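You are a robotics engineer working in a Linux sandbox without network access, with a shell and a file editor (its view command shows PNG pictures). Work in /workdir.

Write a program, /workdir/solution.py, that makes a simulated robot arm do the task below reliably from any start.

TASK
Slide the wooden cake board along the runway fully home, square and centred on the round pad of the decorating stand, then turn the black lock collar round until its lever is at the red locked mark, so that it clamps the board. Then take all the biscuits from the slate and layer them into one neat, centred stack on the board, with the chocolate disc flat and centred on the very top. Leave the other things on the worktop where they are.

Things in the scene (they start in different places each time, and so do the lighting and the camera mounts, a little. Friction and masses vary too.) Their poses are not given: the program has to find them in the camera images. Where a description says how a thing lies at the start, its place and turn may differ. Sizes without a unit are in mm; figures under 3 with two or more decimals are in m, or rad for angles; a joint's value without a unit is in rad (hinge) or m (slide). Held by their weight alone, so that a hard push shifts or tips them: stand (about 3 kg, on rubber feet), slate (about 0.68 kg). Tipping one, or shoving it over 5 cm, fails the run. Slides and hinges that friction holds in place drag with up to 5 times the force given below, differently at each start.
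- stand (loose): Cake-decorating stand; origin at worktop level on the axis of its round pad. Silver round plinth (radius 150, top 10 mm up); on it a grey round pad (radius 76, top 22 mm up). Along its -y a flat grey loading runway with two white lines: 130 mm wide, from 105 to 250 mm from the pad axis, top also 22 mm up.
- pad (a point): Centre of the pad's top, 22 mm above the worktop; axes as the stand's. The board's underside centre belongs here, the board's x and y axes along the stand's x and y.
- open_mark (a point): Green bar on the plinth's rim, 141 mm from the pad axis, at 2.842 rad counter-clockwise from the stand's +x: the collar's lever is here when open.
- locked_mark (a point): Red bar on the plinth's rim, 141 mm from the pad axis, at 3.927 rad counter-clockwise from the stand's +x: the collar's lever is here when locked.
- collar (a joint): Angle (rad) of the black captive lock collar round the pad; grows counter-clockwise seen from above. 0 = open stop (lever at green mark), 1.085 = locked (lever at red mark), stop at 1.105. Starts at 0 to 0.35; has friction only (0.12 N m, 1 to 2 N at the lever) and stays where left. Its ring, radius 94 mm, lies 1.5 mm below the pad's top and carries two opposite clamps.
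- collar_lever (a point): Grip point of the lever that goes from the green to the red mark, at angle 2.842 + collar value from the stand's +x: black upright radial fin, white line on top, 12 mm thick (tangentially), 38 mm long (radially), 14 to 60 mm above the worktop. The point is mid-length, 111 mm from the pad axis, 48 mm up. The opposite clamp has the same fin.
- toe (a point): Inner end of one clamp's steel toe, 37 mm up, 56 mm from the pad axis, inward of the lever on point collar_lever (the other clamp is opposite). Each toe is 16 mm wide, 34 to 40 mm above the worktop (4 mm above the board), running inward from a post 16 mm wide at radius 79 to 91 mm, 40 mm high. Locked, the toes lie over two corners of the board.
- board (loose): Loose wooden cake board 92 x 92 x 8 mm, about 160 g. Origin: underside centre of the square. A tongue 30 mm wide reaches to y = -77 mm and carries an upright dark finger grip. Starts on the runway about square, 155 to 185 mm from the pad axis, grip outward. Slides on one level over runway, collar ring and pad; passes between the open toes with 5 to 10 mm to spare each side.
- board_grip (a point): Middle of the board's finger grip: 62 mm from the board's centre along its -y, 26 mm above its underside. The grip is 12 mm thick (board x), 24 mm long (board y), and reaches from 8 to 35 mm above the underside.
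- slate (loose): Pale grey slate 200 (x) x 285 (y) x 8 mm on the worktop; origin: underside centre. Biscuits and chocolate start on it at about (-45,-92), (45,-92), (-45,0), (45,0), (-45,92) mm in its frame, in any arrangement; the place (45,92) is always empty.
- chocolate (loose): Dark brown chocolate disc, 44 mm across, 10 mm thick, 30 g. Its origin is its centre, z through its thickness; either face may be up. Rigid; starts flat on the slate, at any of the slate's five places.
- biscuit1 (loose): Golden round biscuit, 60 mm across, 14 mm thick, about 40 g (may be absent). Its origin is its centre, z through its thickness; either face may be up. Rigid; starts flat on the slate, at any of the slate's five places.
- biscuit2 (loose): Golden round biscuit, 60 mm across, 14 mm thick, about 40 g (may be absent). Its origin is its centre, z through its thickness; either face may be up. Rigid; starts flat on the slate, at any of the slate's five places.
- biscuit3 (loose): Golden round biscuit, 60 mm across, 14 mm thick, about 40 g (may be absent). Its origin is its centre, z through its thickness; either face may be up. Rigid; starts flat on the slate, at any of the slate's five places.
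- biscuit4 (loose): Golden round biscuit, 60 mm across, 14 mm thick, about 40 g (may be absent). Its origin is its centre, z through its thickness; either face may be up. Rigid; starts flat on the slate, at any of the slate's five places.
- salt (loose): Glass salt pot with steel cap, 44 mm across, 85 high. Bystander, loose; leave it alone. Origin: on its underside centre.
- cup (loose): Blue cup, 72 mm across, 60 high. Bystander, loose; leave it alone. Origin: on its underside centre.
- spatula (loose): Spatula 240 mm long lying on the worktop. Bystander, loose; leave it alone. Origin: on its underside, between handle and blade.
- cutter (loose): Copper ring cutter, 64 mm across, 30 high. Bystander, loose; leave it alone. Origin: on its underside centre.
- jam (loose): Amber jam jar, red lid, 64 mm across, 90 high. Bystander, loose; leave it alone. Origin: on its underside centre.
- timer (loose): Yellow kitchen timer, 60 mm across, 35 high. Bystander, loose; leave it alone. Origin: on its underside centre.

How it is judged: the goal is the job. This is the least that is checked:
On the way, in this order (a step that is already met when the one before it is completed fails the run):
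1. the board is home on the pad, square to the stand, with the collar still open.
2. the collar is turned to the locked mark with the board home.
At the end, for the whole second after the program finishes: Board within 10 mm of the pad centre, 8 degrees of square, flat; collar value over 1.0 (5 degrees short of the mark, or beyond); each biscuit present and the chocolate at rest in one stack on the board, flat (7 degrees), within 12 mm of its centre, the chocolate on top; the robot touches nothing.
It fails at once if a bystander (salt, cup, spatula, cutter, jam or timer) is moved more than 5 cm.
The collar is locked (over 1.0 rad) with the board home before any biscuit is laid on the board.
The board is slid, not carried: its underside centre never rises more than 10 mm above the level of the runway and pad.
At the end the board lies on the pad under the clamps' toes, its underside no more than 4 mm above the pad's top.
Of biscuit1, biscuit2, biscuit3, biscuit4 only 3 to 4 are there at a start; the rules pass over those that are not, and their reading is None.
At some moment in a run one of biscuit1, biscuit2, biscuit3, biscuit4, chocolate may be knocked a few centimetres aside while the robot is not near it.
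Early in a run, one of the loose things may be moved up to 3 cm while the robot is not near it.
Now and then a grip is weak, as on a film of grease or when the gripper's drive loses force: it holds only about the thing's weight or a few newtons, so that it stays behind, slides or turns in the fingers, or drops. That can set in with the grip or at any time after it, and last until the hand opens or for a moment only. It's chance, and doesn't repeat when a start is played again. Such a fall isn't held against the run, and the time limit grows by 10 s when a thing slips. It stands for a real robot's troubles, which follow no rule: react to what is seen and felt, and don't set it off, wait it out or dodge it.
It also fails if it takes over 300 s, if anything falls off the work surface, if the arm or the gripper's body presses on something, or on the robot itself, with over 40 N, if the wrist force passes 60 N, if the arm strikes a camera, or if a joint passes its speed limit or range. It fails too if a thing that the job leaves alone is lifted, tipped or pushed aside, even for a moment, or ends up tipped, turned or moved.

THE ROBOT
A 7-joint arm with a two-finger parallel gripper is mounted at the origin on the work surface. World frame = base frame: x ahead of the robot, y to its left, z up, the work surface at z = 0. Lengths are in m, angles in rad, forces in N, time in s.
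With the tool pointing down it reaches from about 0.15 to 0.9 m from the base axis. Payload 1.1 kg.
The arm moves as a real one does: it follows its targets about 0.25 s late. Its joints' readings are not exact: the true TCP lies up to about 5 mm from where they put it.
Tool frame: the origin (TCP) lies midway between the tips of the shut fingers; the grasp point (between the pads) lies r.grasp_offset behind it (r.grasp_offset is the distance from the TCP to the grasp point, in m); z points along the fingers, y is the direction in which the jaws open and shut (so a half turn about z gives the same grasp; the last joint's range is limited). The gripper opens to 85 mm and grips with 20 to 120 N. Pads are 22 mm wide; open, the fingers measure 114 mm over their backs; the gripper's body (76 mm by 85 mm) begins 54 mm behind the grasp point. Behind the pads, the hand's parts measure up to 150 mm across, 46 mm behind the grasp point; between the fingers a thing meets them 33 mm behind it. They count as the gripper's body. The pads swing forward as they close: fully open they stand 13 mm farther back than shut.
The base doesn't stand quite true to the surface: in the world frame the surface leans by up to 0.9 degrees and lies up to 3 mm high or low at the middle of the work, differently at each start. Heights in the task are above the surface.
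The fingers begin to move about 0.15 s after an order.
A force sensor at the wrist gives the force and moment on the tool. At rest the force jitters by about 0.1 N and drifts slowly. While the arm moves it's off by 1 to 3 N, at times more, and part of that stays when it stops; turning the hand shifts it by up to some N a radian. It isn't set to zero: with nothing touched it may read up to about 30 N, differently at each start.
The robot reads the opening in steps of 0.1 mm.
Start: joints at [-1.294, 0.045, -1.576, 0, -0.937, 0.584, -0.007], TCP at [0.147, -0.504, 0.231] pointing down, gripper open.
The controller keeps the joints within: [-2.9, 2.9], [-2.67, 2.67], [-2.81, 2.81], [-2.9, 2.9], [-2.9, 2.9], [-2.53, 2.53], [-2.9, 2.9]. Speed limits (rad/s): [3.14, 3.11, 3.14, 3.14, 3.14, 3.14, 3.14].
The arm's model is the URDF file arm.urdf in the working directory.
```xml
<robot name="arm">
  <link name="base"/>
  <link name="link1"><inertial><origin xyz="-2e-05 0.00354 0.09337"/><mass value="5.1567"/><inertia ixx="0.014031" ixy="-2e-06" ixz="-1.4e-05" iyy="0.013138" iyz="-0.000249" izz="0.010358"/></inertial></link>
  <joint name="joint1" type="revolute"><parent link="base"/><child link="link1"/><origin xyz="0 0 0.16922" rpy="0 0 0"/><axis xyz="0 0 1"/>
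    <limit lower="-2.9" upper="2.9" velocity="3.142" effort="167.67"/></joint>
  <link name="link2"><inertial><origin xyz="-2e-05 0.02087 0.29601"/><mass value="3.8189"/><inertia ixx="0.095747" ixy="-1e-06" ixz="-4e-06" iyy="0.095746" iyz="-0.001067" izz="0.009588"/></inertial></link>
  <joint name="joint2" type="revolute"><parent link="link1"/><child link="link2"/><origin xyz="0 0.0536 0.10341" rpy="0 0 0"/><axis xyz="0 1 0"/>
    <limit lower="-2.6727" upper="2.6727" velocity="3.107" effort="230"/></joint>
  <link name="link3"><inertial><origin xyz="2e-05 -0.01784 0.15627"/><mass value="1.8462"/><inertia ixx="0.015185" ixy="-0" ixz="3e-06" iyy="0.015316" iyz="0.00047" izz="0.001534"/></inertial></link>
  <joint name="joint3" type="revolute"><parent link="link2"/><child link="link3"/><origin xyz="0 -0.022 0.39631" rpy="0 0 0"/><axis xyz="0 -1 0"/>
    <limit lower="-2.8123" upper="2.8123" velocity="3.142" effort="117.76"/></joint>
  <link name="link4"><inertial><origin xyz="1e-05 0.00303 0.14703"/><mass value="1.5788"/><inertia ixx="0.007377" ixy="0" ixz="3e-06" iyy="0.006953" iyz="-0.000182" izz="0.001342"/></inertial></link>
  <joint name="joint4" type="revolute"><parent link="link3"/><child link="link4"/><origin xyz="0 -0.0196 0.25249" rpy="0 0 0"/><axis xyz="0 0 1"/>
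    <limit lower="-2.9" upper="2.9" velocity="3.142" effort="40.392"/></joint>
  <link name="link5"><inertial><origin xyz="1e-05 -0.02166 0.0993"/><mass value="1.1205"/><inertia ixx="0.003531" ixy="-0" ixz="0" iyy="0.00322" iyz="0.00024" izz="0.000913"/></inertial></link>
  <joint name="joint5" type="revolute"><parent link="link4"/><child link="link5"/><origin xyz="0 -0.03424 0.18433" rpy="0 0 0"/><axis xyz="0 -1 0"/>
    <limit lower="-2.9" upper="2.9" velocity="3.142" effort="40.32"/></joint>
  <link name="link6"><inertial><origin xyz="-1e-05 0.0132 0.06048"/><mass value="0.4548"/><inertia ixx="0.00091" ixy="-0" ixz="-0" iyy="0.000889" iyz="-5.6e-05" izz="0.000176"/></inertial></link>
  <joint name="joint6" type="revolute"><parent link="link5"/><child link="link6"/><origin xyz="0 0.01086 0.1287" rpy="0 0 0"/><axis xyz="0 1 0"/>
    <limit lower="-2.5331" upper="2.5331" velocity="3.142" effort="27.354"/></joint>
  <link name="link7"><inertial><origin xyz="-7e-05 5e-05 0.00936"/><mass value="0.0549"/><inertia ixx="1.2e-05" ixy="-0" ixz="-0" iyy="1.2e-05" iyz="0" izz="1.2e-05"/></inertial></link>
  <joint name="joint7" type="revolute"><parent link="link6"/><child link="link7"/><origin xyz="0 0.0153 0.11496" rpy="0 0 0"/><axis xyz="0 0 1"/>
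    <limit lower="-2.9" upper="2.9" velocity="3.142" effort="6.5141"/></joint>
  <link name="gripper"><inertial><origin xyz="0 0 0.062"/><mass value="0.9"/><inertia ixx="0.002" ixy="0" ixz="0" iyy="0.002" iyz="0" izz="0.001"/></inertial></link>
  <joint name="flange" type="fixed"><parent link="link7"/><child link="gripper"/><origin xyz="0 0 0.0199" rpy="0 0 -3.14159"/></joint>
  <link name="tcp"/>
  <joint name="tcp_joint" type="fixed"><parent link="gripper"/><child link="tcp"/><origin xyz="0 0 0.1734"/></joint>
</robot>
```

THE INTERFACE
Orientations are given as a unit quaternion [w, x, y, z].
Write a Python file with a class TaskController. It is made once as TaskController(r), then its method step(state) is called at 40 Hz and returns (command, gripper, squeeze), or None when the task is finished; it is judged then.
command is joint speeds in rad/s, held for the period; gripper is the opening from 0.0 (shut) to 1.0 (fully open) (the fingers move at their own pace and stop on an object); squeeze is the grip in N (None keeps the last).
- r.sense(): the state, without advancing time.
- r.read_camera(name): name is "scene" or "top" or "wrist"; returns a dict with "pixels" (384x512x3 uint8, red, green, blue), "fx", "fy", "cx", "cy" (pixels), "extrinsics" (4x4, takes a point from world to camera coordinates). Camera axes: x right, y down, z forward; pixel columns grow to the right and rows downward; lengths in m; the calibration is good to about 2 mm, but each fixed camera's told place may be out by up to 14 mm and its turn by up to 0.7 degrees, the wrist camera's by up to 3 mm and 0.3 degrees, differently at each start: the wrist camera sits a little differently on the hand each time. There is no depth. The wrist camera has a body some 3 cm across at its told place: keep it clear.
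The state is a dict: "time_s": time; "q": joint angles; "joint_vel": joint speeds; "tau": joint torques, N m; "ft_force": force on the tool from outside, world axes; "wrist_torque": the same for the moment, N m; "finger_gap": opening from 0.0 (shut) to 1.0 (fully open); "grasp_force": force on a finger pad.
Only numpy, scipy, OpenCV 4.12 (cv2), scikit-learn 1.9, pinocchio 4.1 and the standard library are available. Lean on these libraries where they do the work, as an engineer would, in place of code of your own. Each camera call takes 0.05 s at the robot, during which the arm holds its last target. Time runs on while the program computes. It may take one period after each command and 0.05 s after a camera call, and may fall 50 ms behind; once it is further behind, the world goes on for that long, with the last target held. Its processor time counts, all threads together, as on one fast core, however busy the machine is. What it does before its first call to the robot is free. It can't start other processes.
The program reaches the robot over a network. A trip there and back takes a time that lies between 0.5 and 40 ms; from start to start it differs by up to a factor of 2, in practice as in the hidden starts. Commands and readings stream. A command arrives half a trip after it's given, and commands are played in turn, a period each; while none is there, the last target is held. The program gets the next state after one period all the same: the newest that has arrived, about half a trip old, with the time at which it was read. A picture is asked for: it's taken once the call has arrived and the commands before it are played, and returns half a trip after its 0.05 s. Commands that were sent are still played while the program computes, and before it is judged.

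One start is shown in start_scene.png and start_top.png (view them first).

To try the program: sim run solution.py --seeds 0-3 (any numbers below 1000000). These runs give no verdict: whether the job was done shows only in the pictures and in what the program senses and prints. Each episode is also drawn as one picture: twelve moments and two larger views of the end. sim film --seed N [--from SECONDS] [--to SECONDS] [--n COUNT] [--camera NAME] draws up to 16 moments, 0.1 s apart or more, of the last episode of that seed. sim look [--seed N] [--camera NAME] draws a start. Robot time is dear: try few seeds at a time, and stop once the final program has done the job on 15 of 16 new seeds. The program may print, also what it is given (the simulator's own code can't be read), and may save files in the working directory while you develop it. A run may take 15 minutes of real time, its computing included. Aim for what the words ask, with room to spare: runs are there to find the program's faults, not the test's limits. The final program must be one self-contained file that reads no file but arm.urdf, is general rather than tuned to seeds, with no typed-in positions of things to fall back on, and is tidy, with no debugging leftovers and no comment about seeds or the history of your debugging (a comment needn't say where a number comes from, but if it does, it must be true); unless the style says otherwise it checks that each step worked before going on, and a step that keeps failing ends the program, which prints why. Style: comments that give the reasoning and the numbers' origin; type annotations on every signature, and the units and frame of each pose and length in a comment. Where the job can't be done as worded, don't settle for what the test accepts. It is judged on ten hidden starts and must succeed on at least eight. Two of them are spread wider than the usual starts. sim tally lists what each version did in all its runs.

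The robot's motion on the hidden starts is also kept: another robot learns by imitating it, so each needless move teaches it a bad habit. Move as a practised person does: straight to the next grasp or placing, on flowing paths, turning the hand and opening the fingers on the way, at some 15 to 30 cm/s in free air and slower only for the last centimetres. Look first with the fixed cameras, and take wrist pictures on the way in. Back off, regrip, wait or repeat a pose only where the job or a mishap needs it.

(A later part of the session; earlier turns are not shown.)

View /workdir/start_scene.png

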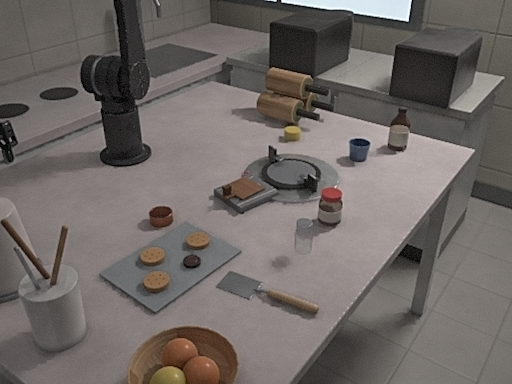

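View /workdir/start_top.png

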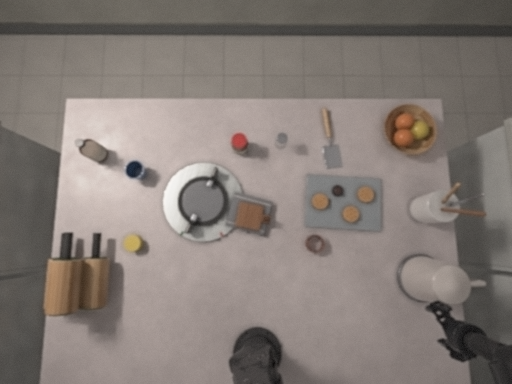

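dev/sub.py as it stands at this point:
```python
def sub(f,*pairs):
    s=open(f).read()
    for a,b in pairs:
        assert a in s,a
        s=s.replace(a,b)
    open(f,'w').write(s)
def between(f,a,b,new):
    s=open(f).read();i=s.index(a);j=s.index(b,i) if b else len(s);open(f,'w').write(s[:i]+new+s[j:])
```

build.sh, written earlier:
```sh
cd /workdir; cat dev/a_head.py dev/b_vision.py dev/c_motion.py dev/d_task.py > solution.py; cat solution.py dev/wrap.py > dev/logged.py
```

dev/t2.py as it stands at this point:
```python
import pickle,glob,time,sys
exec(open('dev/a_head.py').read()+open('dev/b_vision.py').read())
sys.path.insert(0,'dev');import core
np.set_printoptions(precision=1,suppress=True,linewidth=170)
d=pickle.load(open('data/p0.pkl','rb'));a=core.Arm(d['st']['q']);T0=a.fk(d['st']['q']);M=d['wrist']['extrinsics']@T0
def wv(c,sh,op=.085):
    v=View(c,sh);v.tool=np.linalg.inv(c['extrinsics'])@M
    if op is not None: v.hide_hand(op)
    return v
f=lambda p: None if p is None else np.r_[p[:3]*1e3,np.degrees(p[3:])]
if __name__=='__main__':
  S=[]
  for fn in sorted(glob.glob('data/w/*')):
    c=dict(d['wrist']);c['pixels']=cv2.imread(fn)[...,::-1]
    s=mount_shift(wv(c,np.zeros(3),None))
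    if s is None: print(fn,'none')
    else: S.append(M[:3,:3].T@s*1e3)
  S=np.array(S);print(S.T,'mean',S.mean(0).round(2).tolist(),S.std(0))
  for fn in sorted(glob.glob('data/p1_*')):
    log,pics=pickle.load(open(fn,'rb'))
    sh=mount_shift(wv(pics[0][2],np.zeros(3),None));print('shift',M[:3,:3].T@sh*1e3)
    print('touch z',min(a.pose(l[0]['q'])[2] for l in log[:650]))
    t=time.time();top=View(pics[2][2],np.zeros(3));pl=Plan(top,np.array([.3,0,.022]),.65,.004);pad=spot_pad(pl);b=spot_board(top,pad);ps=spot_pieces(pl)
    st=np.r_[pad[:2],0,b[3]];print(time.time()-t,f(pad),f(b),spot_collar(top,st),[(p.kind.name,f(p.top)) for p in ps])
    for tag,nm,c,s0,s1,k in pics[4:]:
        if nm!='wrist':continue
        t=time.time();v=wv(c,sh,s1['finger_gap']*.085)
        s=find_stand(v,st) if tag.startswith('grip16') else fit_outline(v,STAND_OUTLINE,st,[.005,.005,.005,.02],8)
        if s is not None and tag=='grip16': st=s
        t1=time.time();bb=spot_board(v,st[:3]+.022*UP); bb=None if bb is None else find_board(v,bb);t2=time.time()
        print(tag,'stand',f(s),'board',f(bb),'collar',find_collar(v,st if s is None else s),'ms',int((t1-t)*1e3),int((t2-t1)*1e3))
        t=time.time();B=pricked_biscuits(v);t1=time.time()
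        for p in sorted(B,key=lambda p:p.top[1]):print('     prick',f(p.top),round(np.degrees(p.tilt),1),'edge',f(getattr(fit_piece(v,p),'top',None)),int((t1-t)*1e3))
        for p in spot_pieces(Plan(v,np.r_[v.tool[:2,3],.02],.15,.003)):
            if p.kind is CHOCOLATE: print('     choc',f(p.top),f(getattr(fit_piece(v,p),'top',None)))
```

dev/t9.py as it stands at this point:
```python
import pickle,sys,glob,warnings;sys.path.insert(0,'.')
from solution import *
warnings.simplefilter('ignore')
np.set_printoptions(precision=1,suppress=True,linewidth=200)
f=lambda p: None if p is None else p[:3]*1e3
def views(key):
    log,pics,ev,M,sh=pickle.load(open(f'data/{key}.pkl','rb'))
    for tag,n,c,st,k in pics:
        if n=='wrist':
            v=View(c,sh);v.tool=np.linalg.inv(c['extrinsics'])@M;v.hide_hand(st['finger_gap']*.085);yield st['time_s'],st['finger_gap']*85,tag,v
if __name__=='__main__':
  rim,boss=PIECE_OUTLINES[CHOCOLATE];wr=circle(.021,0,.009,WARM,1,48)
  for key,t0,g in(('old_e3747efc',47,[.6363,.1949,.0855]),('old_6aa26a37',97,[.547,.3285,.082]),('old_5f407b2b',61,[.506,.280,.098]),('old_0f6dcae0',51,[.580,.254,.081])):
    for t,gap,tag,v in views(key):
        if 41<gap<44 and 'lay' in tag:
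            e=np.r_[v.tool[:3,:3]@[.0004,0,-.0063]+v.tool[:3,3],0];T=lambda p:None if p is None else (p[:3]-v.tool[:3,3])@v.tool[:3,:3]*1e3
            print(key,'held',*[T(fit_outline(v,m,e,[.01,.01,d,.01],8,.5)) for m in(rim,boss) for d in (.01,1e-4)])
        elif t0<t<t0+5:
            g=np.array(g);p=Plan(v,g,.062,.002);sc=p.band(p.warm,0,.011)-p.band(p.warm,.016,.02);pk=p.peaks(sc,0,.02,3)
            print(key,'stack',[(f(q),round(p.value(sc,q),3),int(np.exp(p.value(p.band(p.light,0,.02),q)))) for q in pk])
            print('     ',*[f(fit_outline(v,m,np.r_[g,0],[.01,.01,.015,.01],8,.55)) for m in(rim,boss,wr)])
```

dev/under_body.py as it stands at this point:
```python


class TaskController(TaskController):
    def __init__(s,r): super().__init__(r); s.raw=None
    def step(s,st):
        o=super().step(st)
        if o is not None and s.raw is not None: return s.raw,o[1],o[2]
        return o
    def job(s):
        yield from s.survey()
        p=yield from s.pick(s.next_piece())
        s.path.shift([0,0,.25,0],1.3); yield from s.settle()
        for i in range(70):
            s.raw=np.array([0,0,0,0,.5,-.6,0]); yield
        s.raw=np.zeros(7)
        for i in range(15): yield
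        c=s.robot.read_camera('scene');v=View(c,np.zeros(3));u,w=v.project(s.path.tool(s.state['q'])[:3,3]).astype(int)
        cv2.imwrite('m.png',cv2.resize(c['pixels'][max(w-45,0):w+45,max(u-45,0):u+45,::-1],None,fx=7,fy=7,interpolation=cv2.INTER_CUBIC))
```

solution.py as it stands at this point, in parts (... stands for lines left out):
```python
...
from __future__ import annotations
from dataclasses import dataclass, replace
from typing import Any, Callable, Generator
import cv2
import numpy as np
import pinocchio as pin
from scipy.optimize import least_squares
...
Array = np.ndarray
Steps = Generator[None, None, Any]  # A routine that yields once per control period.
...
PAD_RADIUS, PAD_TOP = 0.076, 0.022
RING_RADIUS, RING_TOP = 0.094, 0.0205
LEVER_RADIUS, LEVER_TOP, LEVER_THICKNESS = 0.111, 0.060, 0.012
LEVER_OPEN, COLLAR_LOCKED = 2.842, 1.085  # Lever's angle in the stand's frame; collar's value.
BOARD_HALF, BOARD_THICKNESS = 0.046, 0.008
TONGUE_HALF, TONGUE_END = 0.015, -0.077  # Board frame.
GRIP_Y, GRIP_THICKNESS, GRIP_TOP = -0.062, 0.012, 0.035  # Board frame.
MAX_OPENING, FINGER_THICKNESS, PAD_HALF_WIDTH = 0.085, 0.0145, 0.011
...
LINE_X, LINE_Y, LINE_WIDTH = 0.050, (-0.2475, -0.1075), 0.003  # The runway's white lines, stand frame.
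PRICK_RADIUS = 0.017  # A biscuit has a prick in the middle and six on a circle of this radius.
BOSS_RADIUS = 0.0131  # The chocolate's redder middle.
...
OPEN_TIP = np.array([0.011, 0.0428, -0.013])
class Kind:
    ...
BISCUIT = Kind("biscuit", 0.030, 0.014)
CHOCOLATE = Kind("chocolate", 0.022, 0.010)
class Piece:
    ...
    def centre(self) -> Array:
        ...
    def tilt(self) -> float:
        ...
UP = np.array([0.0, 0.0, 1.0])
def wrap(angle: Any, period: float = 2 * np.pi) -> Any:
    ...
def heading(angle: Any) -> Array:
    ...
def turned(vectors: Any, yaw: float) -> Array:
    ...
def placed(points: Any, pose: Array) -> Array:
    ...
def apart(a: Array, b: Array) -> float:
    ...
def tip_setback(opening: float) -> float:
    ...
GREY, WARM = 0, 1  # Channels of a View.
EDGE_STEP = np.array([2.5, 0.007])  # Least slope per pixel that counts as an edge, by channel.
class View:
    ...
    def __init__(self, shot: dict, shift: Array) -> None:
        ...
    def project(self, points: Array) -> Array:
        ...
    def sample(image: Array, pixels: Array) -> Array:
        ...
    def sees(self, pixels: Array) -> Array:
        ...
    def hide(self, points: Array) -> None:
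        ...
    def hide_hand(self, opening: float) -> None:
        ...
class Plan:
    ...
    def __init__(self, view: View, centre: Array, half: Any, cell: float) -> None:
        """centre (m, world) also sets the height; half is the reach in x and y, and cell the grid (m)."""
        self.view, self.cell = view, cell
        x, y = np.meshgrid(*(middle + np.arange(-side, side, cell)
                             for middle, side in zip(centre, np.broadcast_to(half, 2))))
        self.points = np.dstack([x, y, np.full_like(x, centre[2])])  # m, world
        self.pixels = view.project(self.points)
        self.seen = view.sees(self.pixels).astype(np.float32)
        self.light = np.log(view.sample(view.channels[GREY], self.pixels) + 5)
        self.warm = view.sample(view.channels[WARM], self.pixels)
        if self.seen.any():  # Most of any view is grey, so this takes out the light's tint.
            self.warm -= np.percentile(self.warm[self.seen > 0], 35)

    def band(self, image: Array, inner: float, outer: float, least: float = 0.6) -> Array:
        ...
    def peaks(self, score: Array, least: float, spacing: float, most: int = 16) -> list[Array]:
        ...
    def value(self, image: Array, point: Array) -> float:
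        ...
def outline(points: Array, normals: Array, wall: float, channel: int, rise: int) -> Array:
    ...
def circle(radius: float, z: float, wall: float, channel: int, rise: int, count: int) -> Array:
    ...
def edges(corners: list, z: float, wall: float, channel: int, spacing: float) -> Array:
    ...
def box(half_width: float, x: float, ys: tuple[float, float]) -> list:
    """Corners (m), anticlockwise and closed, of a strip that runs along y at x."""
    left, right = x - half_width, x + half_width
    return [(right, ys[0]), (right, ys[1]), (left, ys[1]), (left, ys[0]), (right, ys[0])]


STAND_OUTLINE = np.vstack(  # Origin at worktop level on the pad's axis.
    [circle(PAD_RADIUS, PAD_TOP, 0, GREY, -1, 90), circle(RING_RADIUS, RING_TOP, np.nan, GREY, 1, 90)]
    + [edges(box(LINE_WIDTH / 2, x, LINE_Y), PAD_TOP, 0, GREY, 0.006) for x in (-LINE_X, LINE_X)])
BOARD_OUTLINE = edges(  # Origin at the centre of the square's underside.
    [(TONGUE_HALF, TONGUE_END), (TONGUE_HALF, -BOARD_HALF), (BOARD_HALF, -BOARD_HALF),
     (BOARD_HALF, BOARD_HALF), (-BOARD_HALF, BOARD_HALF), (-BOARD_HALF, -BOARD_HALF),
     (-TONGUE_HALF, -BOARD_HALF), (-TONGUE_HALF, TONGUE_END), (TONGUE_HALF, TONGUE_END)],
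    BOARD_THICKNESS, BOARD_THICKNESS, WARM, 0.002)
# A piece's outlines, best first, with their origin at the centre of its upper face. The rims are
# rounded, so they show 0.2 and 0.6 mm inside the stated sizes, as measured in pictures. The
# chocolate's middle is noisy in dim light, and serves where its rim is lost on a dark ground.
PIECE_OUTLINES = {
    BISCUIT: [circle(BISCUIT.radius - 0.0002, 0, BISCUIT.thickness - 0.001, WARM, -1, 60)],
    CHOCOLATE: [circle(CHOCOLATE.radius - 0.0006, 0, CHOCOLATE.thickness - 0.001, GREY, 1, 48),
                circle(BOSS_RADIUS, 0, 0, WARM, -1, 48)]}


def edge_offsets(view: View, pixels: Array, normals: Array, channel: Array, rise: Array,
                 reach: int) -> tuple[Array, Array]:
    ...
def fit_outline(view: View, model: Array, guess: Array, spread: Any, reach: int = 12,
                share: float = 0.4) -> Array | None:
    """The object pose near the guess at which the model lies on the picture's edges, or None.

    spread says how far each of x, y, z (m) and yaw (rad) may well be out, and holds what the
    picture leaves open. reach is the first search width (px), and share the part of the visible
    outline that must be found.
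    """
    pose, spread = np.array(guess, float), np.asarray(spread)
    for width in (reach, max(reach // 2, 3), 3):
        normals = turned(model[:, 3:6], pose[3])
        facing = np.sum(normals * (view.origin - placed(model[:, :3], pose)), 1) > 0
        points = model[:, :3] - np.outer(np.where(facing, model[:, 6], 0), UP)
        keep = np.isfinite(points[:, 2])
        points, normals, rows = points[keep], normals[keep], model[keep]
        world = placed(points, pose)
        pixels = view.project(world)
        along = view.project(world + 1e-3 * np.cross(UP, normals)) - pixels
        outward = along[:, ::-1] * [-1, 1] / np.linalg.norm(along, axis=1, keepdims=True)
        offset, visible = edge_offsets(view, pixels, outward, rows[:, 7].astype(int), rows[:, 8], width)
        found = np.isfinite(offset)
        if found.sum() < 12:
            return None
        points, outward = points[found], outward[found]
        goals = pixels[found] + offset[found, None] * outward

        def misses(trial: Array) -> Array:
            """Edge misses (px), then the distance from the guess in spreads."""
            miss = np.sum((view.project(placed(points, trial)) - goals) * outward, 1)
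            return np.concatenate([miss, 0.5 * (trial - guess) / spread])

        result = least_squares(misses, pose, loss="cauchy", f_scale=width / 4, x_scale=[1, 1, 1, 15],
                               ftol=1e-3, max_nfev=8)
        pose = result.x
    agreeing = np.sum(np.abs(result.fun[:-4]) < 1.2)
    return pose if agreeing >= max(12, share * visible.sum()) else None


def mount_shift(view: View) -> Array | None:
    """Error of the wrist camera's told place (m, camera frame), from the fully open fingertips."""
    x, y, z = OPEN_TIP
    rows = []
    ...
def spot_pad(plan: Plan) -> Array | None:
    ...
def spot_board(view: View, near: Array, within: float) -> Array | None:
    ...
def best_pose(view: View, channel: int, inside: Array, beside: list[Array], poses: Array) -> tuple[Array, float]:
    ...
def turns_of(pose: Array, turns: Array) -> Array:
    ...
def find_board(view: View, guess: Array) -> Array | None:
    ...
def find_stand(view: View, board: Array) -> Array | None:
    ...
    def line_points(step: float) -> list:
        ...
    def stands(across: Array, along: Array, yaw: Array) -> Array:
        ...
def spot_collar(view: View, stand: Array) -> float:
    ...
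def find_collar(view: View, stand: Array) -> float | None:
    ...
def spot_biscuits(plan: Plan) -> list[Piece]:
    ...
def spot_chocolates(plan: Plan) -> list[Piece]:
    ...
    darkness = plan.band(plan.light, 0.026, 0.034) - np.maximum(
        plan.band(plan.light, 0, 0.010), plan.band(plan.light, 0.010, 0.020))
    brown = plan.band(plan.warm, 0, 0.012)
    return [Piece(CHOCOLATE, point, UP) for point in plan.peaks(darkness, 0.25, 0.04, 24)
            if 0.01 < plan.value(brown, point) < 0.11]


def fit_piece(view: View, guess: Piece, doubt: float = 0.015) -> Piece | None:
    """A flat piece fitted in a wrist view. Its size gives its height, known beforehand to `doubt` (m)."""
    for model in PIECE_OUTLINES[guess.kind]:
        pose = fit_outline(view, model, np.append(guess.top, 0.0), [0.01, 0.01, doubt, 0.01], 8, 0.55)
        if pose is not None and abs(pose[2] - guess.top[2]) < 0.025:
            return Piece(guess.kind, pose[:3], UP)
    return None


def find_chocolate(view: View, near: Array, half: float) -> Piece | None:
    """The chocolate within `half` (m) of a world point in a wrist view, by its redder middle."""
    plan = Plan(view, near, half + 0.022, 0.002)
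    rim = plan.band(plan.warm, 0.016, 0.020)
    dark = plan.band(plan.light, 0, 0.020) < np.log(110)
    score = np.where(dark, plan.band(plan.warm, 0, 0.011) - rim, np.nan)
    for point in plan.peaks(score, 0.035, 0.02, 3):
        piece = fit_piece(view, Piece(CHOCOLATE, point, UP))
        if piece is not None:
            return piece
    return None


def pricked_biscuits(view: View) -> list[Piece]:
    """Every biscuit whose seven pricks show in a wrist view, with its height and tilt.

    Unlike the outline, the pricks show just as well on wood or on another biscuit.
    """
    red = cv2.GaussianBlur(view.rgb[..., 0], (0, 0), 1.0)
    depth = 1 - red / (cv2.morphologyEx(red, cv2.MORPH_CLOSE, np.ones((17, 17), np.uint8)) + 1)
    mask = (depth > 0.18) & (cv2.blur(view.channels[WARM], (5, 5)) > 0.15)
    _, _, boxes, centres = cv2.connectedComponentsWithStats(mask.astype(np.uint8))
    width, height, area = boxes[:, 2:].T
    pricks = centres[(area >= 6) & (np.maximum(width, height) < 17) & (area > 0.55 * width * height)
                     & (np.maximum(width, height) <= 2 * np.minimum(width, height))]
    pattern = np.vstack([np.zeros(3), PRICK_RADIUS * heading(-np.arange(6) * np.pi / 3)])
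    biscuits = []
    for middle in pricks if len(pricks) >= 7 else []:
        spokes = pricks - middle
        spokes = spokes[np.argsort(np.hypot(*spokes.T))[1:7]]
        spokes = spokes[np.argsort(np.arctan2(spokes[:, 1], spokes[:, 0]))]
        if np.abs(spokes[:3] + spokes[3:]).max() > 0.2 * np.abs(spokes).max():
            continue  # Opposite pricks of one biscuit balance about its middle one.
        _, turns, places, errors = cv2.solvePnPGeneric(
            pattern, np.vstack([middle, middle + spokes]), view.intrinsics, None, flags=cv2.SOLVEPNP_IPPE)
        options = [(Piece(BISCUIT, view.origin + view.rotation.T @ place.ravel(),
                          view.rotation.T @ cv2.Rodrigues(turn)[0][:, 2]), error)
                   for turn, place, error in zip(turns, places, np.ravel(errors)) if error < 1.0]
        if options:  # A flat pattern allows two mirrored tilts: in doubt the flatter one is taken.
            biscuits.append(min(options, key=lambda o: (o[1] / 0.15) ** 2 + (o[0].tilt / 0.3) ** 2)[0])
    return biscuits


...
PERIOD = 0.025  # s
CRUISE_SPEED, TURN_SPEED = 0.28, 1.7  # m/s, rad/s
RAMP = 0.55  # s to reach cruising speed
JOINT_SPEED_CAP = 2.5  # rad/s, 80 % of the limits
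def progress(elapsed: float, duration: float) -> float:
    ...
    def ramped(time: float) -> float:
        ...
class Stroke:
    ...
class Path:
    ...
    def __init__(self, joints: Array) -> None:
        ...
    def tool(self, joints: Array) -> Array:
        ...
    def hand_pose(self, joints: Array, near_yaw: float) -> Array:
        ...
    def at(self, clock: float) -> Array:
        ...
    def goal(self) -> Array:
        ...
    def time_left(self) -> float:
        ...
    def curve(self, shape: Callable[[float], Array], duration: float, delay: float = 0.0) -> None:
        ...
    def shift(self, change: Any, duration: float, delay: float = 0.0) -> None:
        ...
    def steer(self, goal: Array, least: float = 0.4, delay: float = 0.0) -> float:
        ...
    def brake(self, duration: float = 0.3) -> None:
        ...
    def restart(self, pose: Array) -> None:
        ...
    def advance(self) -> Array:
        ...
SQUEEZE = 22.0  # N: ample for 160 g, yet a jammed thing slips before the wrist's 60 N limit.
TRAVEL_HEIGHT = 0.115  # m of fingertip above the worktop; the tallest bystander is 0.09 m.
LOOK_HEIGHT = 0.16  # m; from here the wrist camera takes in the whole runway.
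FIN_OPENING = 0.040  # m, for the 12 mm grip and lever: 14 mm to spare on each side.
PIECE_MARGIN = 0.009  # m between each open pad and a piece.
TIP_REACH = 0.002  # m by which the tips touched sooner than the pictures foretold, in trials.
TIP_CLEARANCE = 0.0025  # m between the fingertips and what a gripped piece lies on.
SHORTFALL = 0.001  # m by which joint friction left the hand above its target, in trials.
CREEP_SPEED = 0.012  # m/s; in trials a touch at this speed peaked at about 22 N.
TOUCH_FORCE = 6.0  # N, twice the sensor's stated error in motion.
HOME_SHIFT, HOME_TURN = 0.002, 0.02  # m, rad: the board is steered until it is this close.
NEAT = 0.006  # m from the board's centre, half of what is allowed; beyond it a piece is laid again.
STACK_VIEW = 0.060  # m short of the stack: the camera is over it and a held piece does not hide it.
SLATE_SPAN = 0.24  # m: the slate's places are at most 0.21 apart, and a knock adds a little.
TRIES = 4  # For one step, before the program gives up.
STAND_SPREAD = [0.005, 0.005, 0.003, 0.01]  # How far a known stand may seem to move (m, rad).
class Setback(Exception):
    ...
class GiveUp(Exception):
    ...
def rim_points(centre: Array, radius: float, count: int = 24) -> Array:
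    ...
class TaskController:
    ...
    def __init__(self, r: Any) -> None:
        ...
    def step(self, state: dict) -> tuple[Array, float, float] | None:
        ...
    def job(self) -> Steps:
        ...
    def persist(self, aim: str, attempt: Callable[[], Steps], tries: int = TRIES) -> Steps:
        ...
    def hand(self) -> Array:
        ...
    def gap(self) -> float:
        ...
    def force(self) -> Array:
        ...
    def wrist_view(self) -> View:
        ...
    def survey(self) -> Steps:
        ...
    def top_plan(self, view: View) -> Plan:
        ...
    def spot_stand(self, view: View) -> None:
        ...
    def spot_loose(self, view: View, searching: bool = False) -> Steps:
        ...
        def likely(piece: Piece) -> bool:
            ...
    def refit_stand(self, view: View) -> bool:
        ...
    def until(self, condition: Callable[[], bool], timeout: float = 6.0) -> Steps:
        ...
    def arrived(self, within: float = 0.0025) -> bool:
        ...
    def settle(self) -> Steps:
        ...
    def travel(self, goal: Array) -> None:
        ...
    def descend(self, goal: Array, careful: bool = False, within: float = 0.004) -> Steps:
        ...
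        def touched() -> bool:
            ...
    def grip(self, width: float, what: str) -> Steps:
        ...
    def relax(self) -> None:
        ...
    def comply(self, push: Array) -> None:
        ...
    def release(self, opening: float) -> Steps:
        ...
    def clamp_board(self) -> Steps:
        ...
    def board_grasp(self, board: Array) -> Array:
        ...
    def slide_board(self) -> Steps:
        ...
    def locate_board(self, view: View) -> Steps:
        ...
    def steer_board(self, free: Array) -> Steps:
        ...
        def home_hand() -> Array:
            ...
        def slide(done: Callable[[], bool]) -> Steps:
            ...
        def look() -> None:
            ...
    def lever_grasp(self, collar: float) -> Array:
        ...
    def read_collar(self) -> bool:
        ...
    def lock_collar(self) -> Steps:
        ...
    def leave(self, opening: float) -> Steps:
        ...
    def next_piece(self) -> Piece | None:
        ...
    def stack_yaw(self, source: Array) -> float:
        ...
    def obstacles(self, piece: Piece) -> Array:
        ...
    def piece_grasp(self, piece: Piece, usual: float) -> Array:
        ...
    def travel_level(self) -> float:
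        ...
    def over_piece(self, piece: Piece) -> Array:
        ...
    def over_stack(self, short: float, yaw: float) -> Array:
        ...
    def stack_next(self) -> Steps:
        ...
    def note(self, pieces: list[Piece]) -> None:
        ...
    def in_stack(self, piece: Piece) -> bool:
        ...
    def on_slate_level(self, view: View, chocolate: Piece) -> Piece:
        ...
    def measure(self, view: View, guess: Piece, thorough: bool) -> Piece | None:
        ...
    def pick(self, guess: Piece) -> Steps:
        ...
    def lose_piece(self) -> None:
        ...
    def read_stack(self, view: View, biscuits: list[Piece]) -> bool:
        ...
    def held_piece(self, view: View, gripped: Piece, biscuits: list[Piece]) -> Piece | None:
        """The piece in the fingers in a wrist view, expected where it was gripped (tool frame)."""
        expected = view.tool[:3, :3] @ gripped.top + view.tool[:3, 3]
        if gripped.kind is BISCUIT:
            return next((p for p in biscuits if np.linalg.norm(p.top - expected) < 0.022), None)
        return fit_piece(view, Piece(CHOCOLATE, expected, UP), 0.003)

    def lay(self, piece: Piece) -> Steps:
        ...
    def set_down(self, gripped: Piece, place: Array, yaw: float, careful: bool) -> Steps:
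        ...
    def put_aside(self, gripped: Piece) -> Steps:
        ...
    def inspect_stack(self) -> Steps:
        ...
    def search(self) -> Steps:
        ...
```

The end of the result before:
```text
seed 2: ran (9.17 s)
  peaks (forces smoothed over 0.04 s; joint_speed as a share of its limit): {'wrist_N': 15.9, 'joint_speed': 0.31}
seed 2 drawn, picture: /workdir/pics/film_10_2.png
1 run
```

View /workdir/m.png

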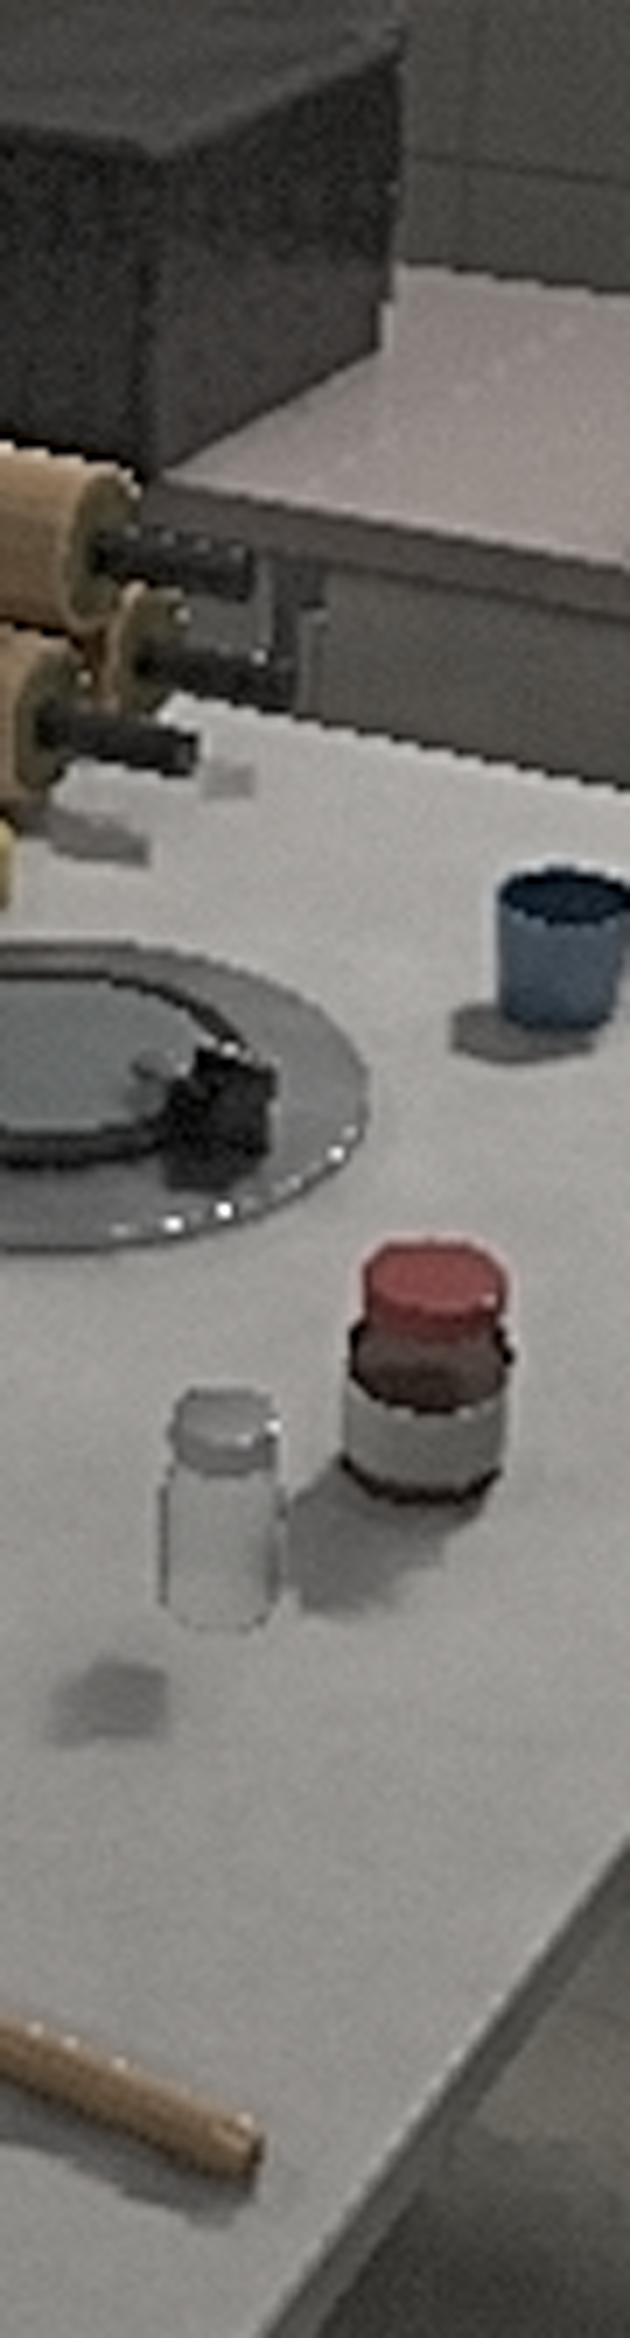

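```bash
cd /workdir; python3 - <<'E'
import sys;sys.path.insert(0,'dev')
from sub import *
V='dev/b_vision.py';T='dev/d_task.py'
between(V,'        def misses(trial','    agreeing =','''        def misses(trial: Array) -> Array:
            """Edge misses (px), then the distance from the guess in spreads."""
            miss = np.sum((view.project(placed(points, trial)) - goals) * outward, 1)
            # A Cauchy loss discounts stray edges. It is applied here so that it spares the guess.
            scale = width / 4
            miss = np.sign(miss) * scale * np.sqrt(np.log1p((miss / scale) ** 2))
            return np.concatenate([miss, 0.5 * (trial - guess) / spread])

        result = least_squares(misses, pose, x_scale=[1, 1, 1, 15], ftol=1e-3, max_nfev=10)
        pose = result.x
''')
sub(V,("np.abs(result.fun[:-4]) < 1.2)","np.abs(result.fun[:-4]) < 0.85)  # A miss of 1.2 px, after the loss."),
("""        if self.seen.any():  # Most of any view is grey, so this takes out the light's tint.
            self.warm -= np.percentile(self.warm[self.seen > 0], 35)
""","""        self.warm -= np.median(view.channels[WARM][::8, ::8])  # The light's tint: most of any view is grey.
"""),
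("""def fit_piece(view: View, guess: Piece, doubt: float = 0.015) -> Piece | None:""","""def fit_piece(view: View, guess: Piece, doubt: float = 0.015, models: list[Array] | None = None) -> Piece | None:"""),
("for model in PIECE_OUTLINES[guess.kind]:","for model in models or PIECE_OUTLINES[guess.kind]:"),
("""PIECE_OUTLINES = {""","""BOSS_OUTLINE = circle(BOSS_RADIUS, 0, 0, WARM, -1, 48)
PIECE_OUTLINES = {"""),("""GREY, 1, 48),
                circle(BOSS_RADIUS, 0, 0, WARM, -1, 48)]}""","GREY, 1, 48), BOSS_OUTLINE]}"))
between(V,'def find_chocolate','def pricked_biscuits','''def find_chocolate(view: View, near: Array, half: float) -> Piece | None:
    """The chocolate in a wrist view, within `half` (m) of a world point and at about its height."""
    plan = Plan(view, near, half + 0.03, 0.003)
    # It is warmer than the greys, less warm than wood or biscuit, and darker than the worktop.
    brown = ((plan.warm > 0.02) & (plan.warm < 0.21) & (plan.light < np.log(120))).astype(np.float32)
    score = plan.band(brown, 0, 0.020) - plan.band(brown, 0.026, 0.034, 0.3)
    for point in plan.peaks(score, 0.45, 0.03, 2):
        piece = fit_piece(view, Piece(CHOCOLATE, point, UP))
        if piece is not None:
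            return piece
    return None


''')
sub(T,("expected, UP), 0.003)","expected, UP), 0.0003, [BOSS_OUTLINE])"),
("""        return fit_piece(view, Piece(CHOCOLATE, expected""","""        # Its rim runs into the black fingers, and its middle is too small to give a height.
        return fit_piece(view, Piece(CHOCOLATE, expected"""))
E
sh dev/build.sh; cat > dev/t10.py <<'E'
exec(open('dev/t9.py').read().split("if __name__")[0])
import time
for key,zs,zt in(('old_e3747efc',.0177,.085),('old_6aa26a37',.018,.082),('old_5f407b2b',.0155,.098),('old_0f6dcae0',.012,.081),('old1',.0155,.098)):
    print(key)
    for t,gap,tag,v in views(key):
        if t<14 or 41<gap<44 or 58<gap<60: continue
        z=zs if v.tool[1,3]<0 else zt;t0=time.time()
        p=find_chocolate(v,np.r_[v.tool[:2,3],z],.11);dt=time.time()-t0
        q=find_chocolate(v,np.r_[v.tool[:2,3],z-.015 if z>.05 else z+.015],.11)
        if p or q or z<.05: print('  %.1f'%t,tag.split('<')[1],f(p and p.top),f(q and q.top),int(dt*1e3))
E
python3 dev/t10.py
sed -i "s/range(70)/range(100)/; s/0,.5,-.6,0/0,.55,-.55,0/; s/\[0,0,.25,0\]/[0,0,.12,0]/; s/read_camera('scene')/read_camera('top')/" dev/under_body.py; cat solution.py dev/under_body.py > dev/under.py; sim run dev/under.py --seeds 2
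```

View /workdir/m.png

```text
old_e3747efc
  15.2 pick [ 520.3 -306.8   14.6] [ 520.3 -306.8   14.6] 12
  23.5 pick [ 521.  -306.3   15.9] [ 521.  -306.2   16.1] 9
  32.5 pick None None 12
  41.4 pick [ 520.5 -307.3   14.8] [ 520.5 -307.2   14.9] 8
  47.9 lay [636.8 194.9  83.7] [636.8 195.   83.7] 11
  49.4 pick [637.9 194.6  83.9] [637.8 194.6  83.7] 12
  50.4 inspect_stack [637.7 195.1  84.5] [637.6 195.1  84.4] 11
  55.9 inspect_stack [622.4 197.9  85.9] [622.3 197.8  85.6] 11
  61.5 inspect_stack [622.2 197.8  84.9] [622.1 197.7  84.5] 9
  67.1 inspect_stack [622.7 198.   86.6] [622.7 198.   86.5] 9
  72.7 inspect_stack [622.1 197.7  84.8] [622.2 197.7  84.8] 9
  78.4 inspect_stack [622.  197.7  84.4] [622.  197.6  84.3] 10
old_6aa26a37
  14.9 pick [ 468.8 -276.    12.1] [ 468.9 -275.9   12.3] 10
  23.2 pick None None 11
  26.2 pick [ 471.2 -273.9   15.2] [ 471.2 -273.9   15.3] 9
  36.4 pick [ 471.6 -273.7   15.4] [ 471.6 -273.7   15.5] 9
  45.2 pick [ 470.6 -272.1   16.5] [ 470.6 -272.1   16.6] 8
  82.1 pick [ 472.1 -272.1   15.8] [ 472.1 -272.1   15.9] 8
  91.0 pick [ 471.1 -271.    16.1] [ 471.1 -271.    16.1] 9
  97.8 lay [546.7 330.4  81.5] [546.7 330.3  81.5] 10
old_5f407b2b
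  14.8 pick [457.9 -98.1  16.2] [458.7 -97.1  19.2] 14
  22.7 pick [457.1 -99.2  16.3] [457.1 -99.2  16.3] 11
  25.8 pick [458.2 -99.3  23.3] [458.2 -99.3  23.3] 15
  30.4 pick [ 458.  -100.5   19.9] [458.2 -99.2  23.8] 10
  39.9 pick [458.2 -98.6  14.9] [458.3 -98.6  15.2] 11
  48.1 pick None None 24
  55.9 pick [456.4 -98.8  15.3] [456.4 -98.8  15.5] 8
  62.1 lay [506.6 282.   97.9] [506.6 282.   97.8] 8
old_0f6dcae0
  14.4 pick None None 3
  22.1 pick None None 13
  30.1 pick [ 370.3 -297.3    5. ] [ 370.4 -297.1    5.2] 9
  38.5 pick [ 351.2 -225.1    8.9] [ 351.2 -225.1    8.9] 8
  39.4 pick [ 352.  -225.2   10.3] [ 352.1 -225.2   10.3] 8
  44.9 pick [ 350.3 -226.3    7.1] [ 350.3 -226.3    7.1] 8
  51.5 lay [580.8 255.5  80.6] [580.8 255.5  80.8] 9
old1
  15.4 pick [458.  -98.   16.6] [458.8 -96.9  19.6] 11
  23.2 pick [457.1 -99.4  15. ] [456.9 -98.6  19.2] 7
  31.3 pick [459.2 -98.3  19.9] [459.2 -98.3  20. ] 16
  39.6 pick None None 22
  47.5 pick [456.5 -99.   15.1] [456.5 -98.9  15.2] 8
  48.4 pick [457.8 -96.5  38.6] [457.8 -96.4  38.6] 11
  60.1 pick [431.5 -64.7  17.8] [432.  -64.   20.1] 10
  61.0 pick [431.9 -64.   38.6] [431.9 -64.   38.5] 11
  65.0 pick None [428.9 -65.   51.5] 31
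  70.5 pick None [431.4 -62.7  45.1] 27
  75.8 pick None [432.  -62.1  41.8] 15
  81.0 pick None [432.1 -61.7  41.2] 17
  86.2 pick None [429.1 -63.3  53.3] 33
seed 2: ran (9.72 s)
  peaks (forces smoothed over 0.04 s; joint_speed as a share of its limit): {'wrist_N': 15.92, 'joint_speed': 0.31}
seed 2 drawn, picture: /workdir/pics/film_11_2.png
1 run
```

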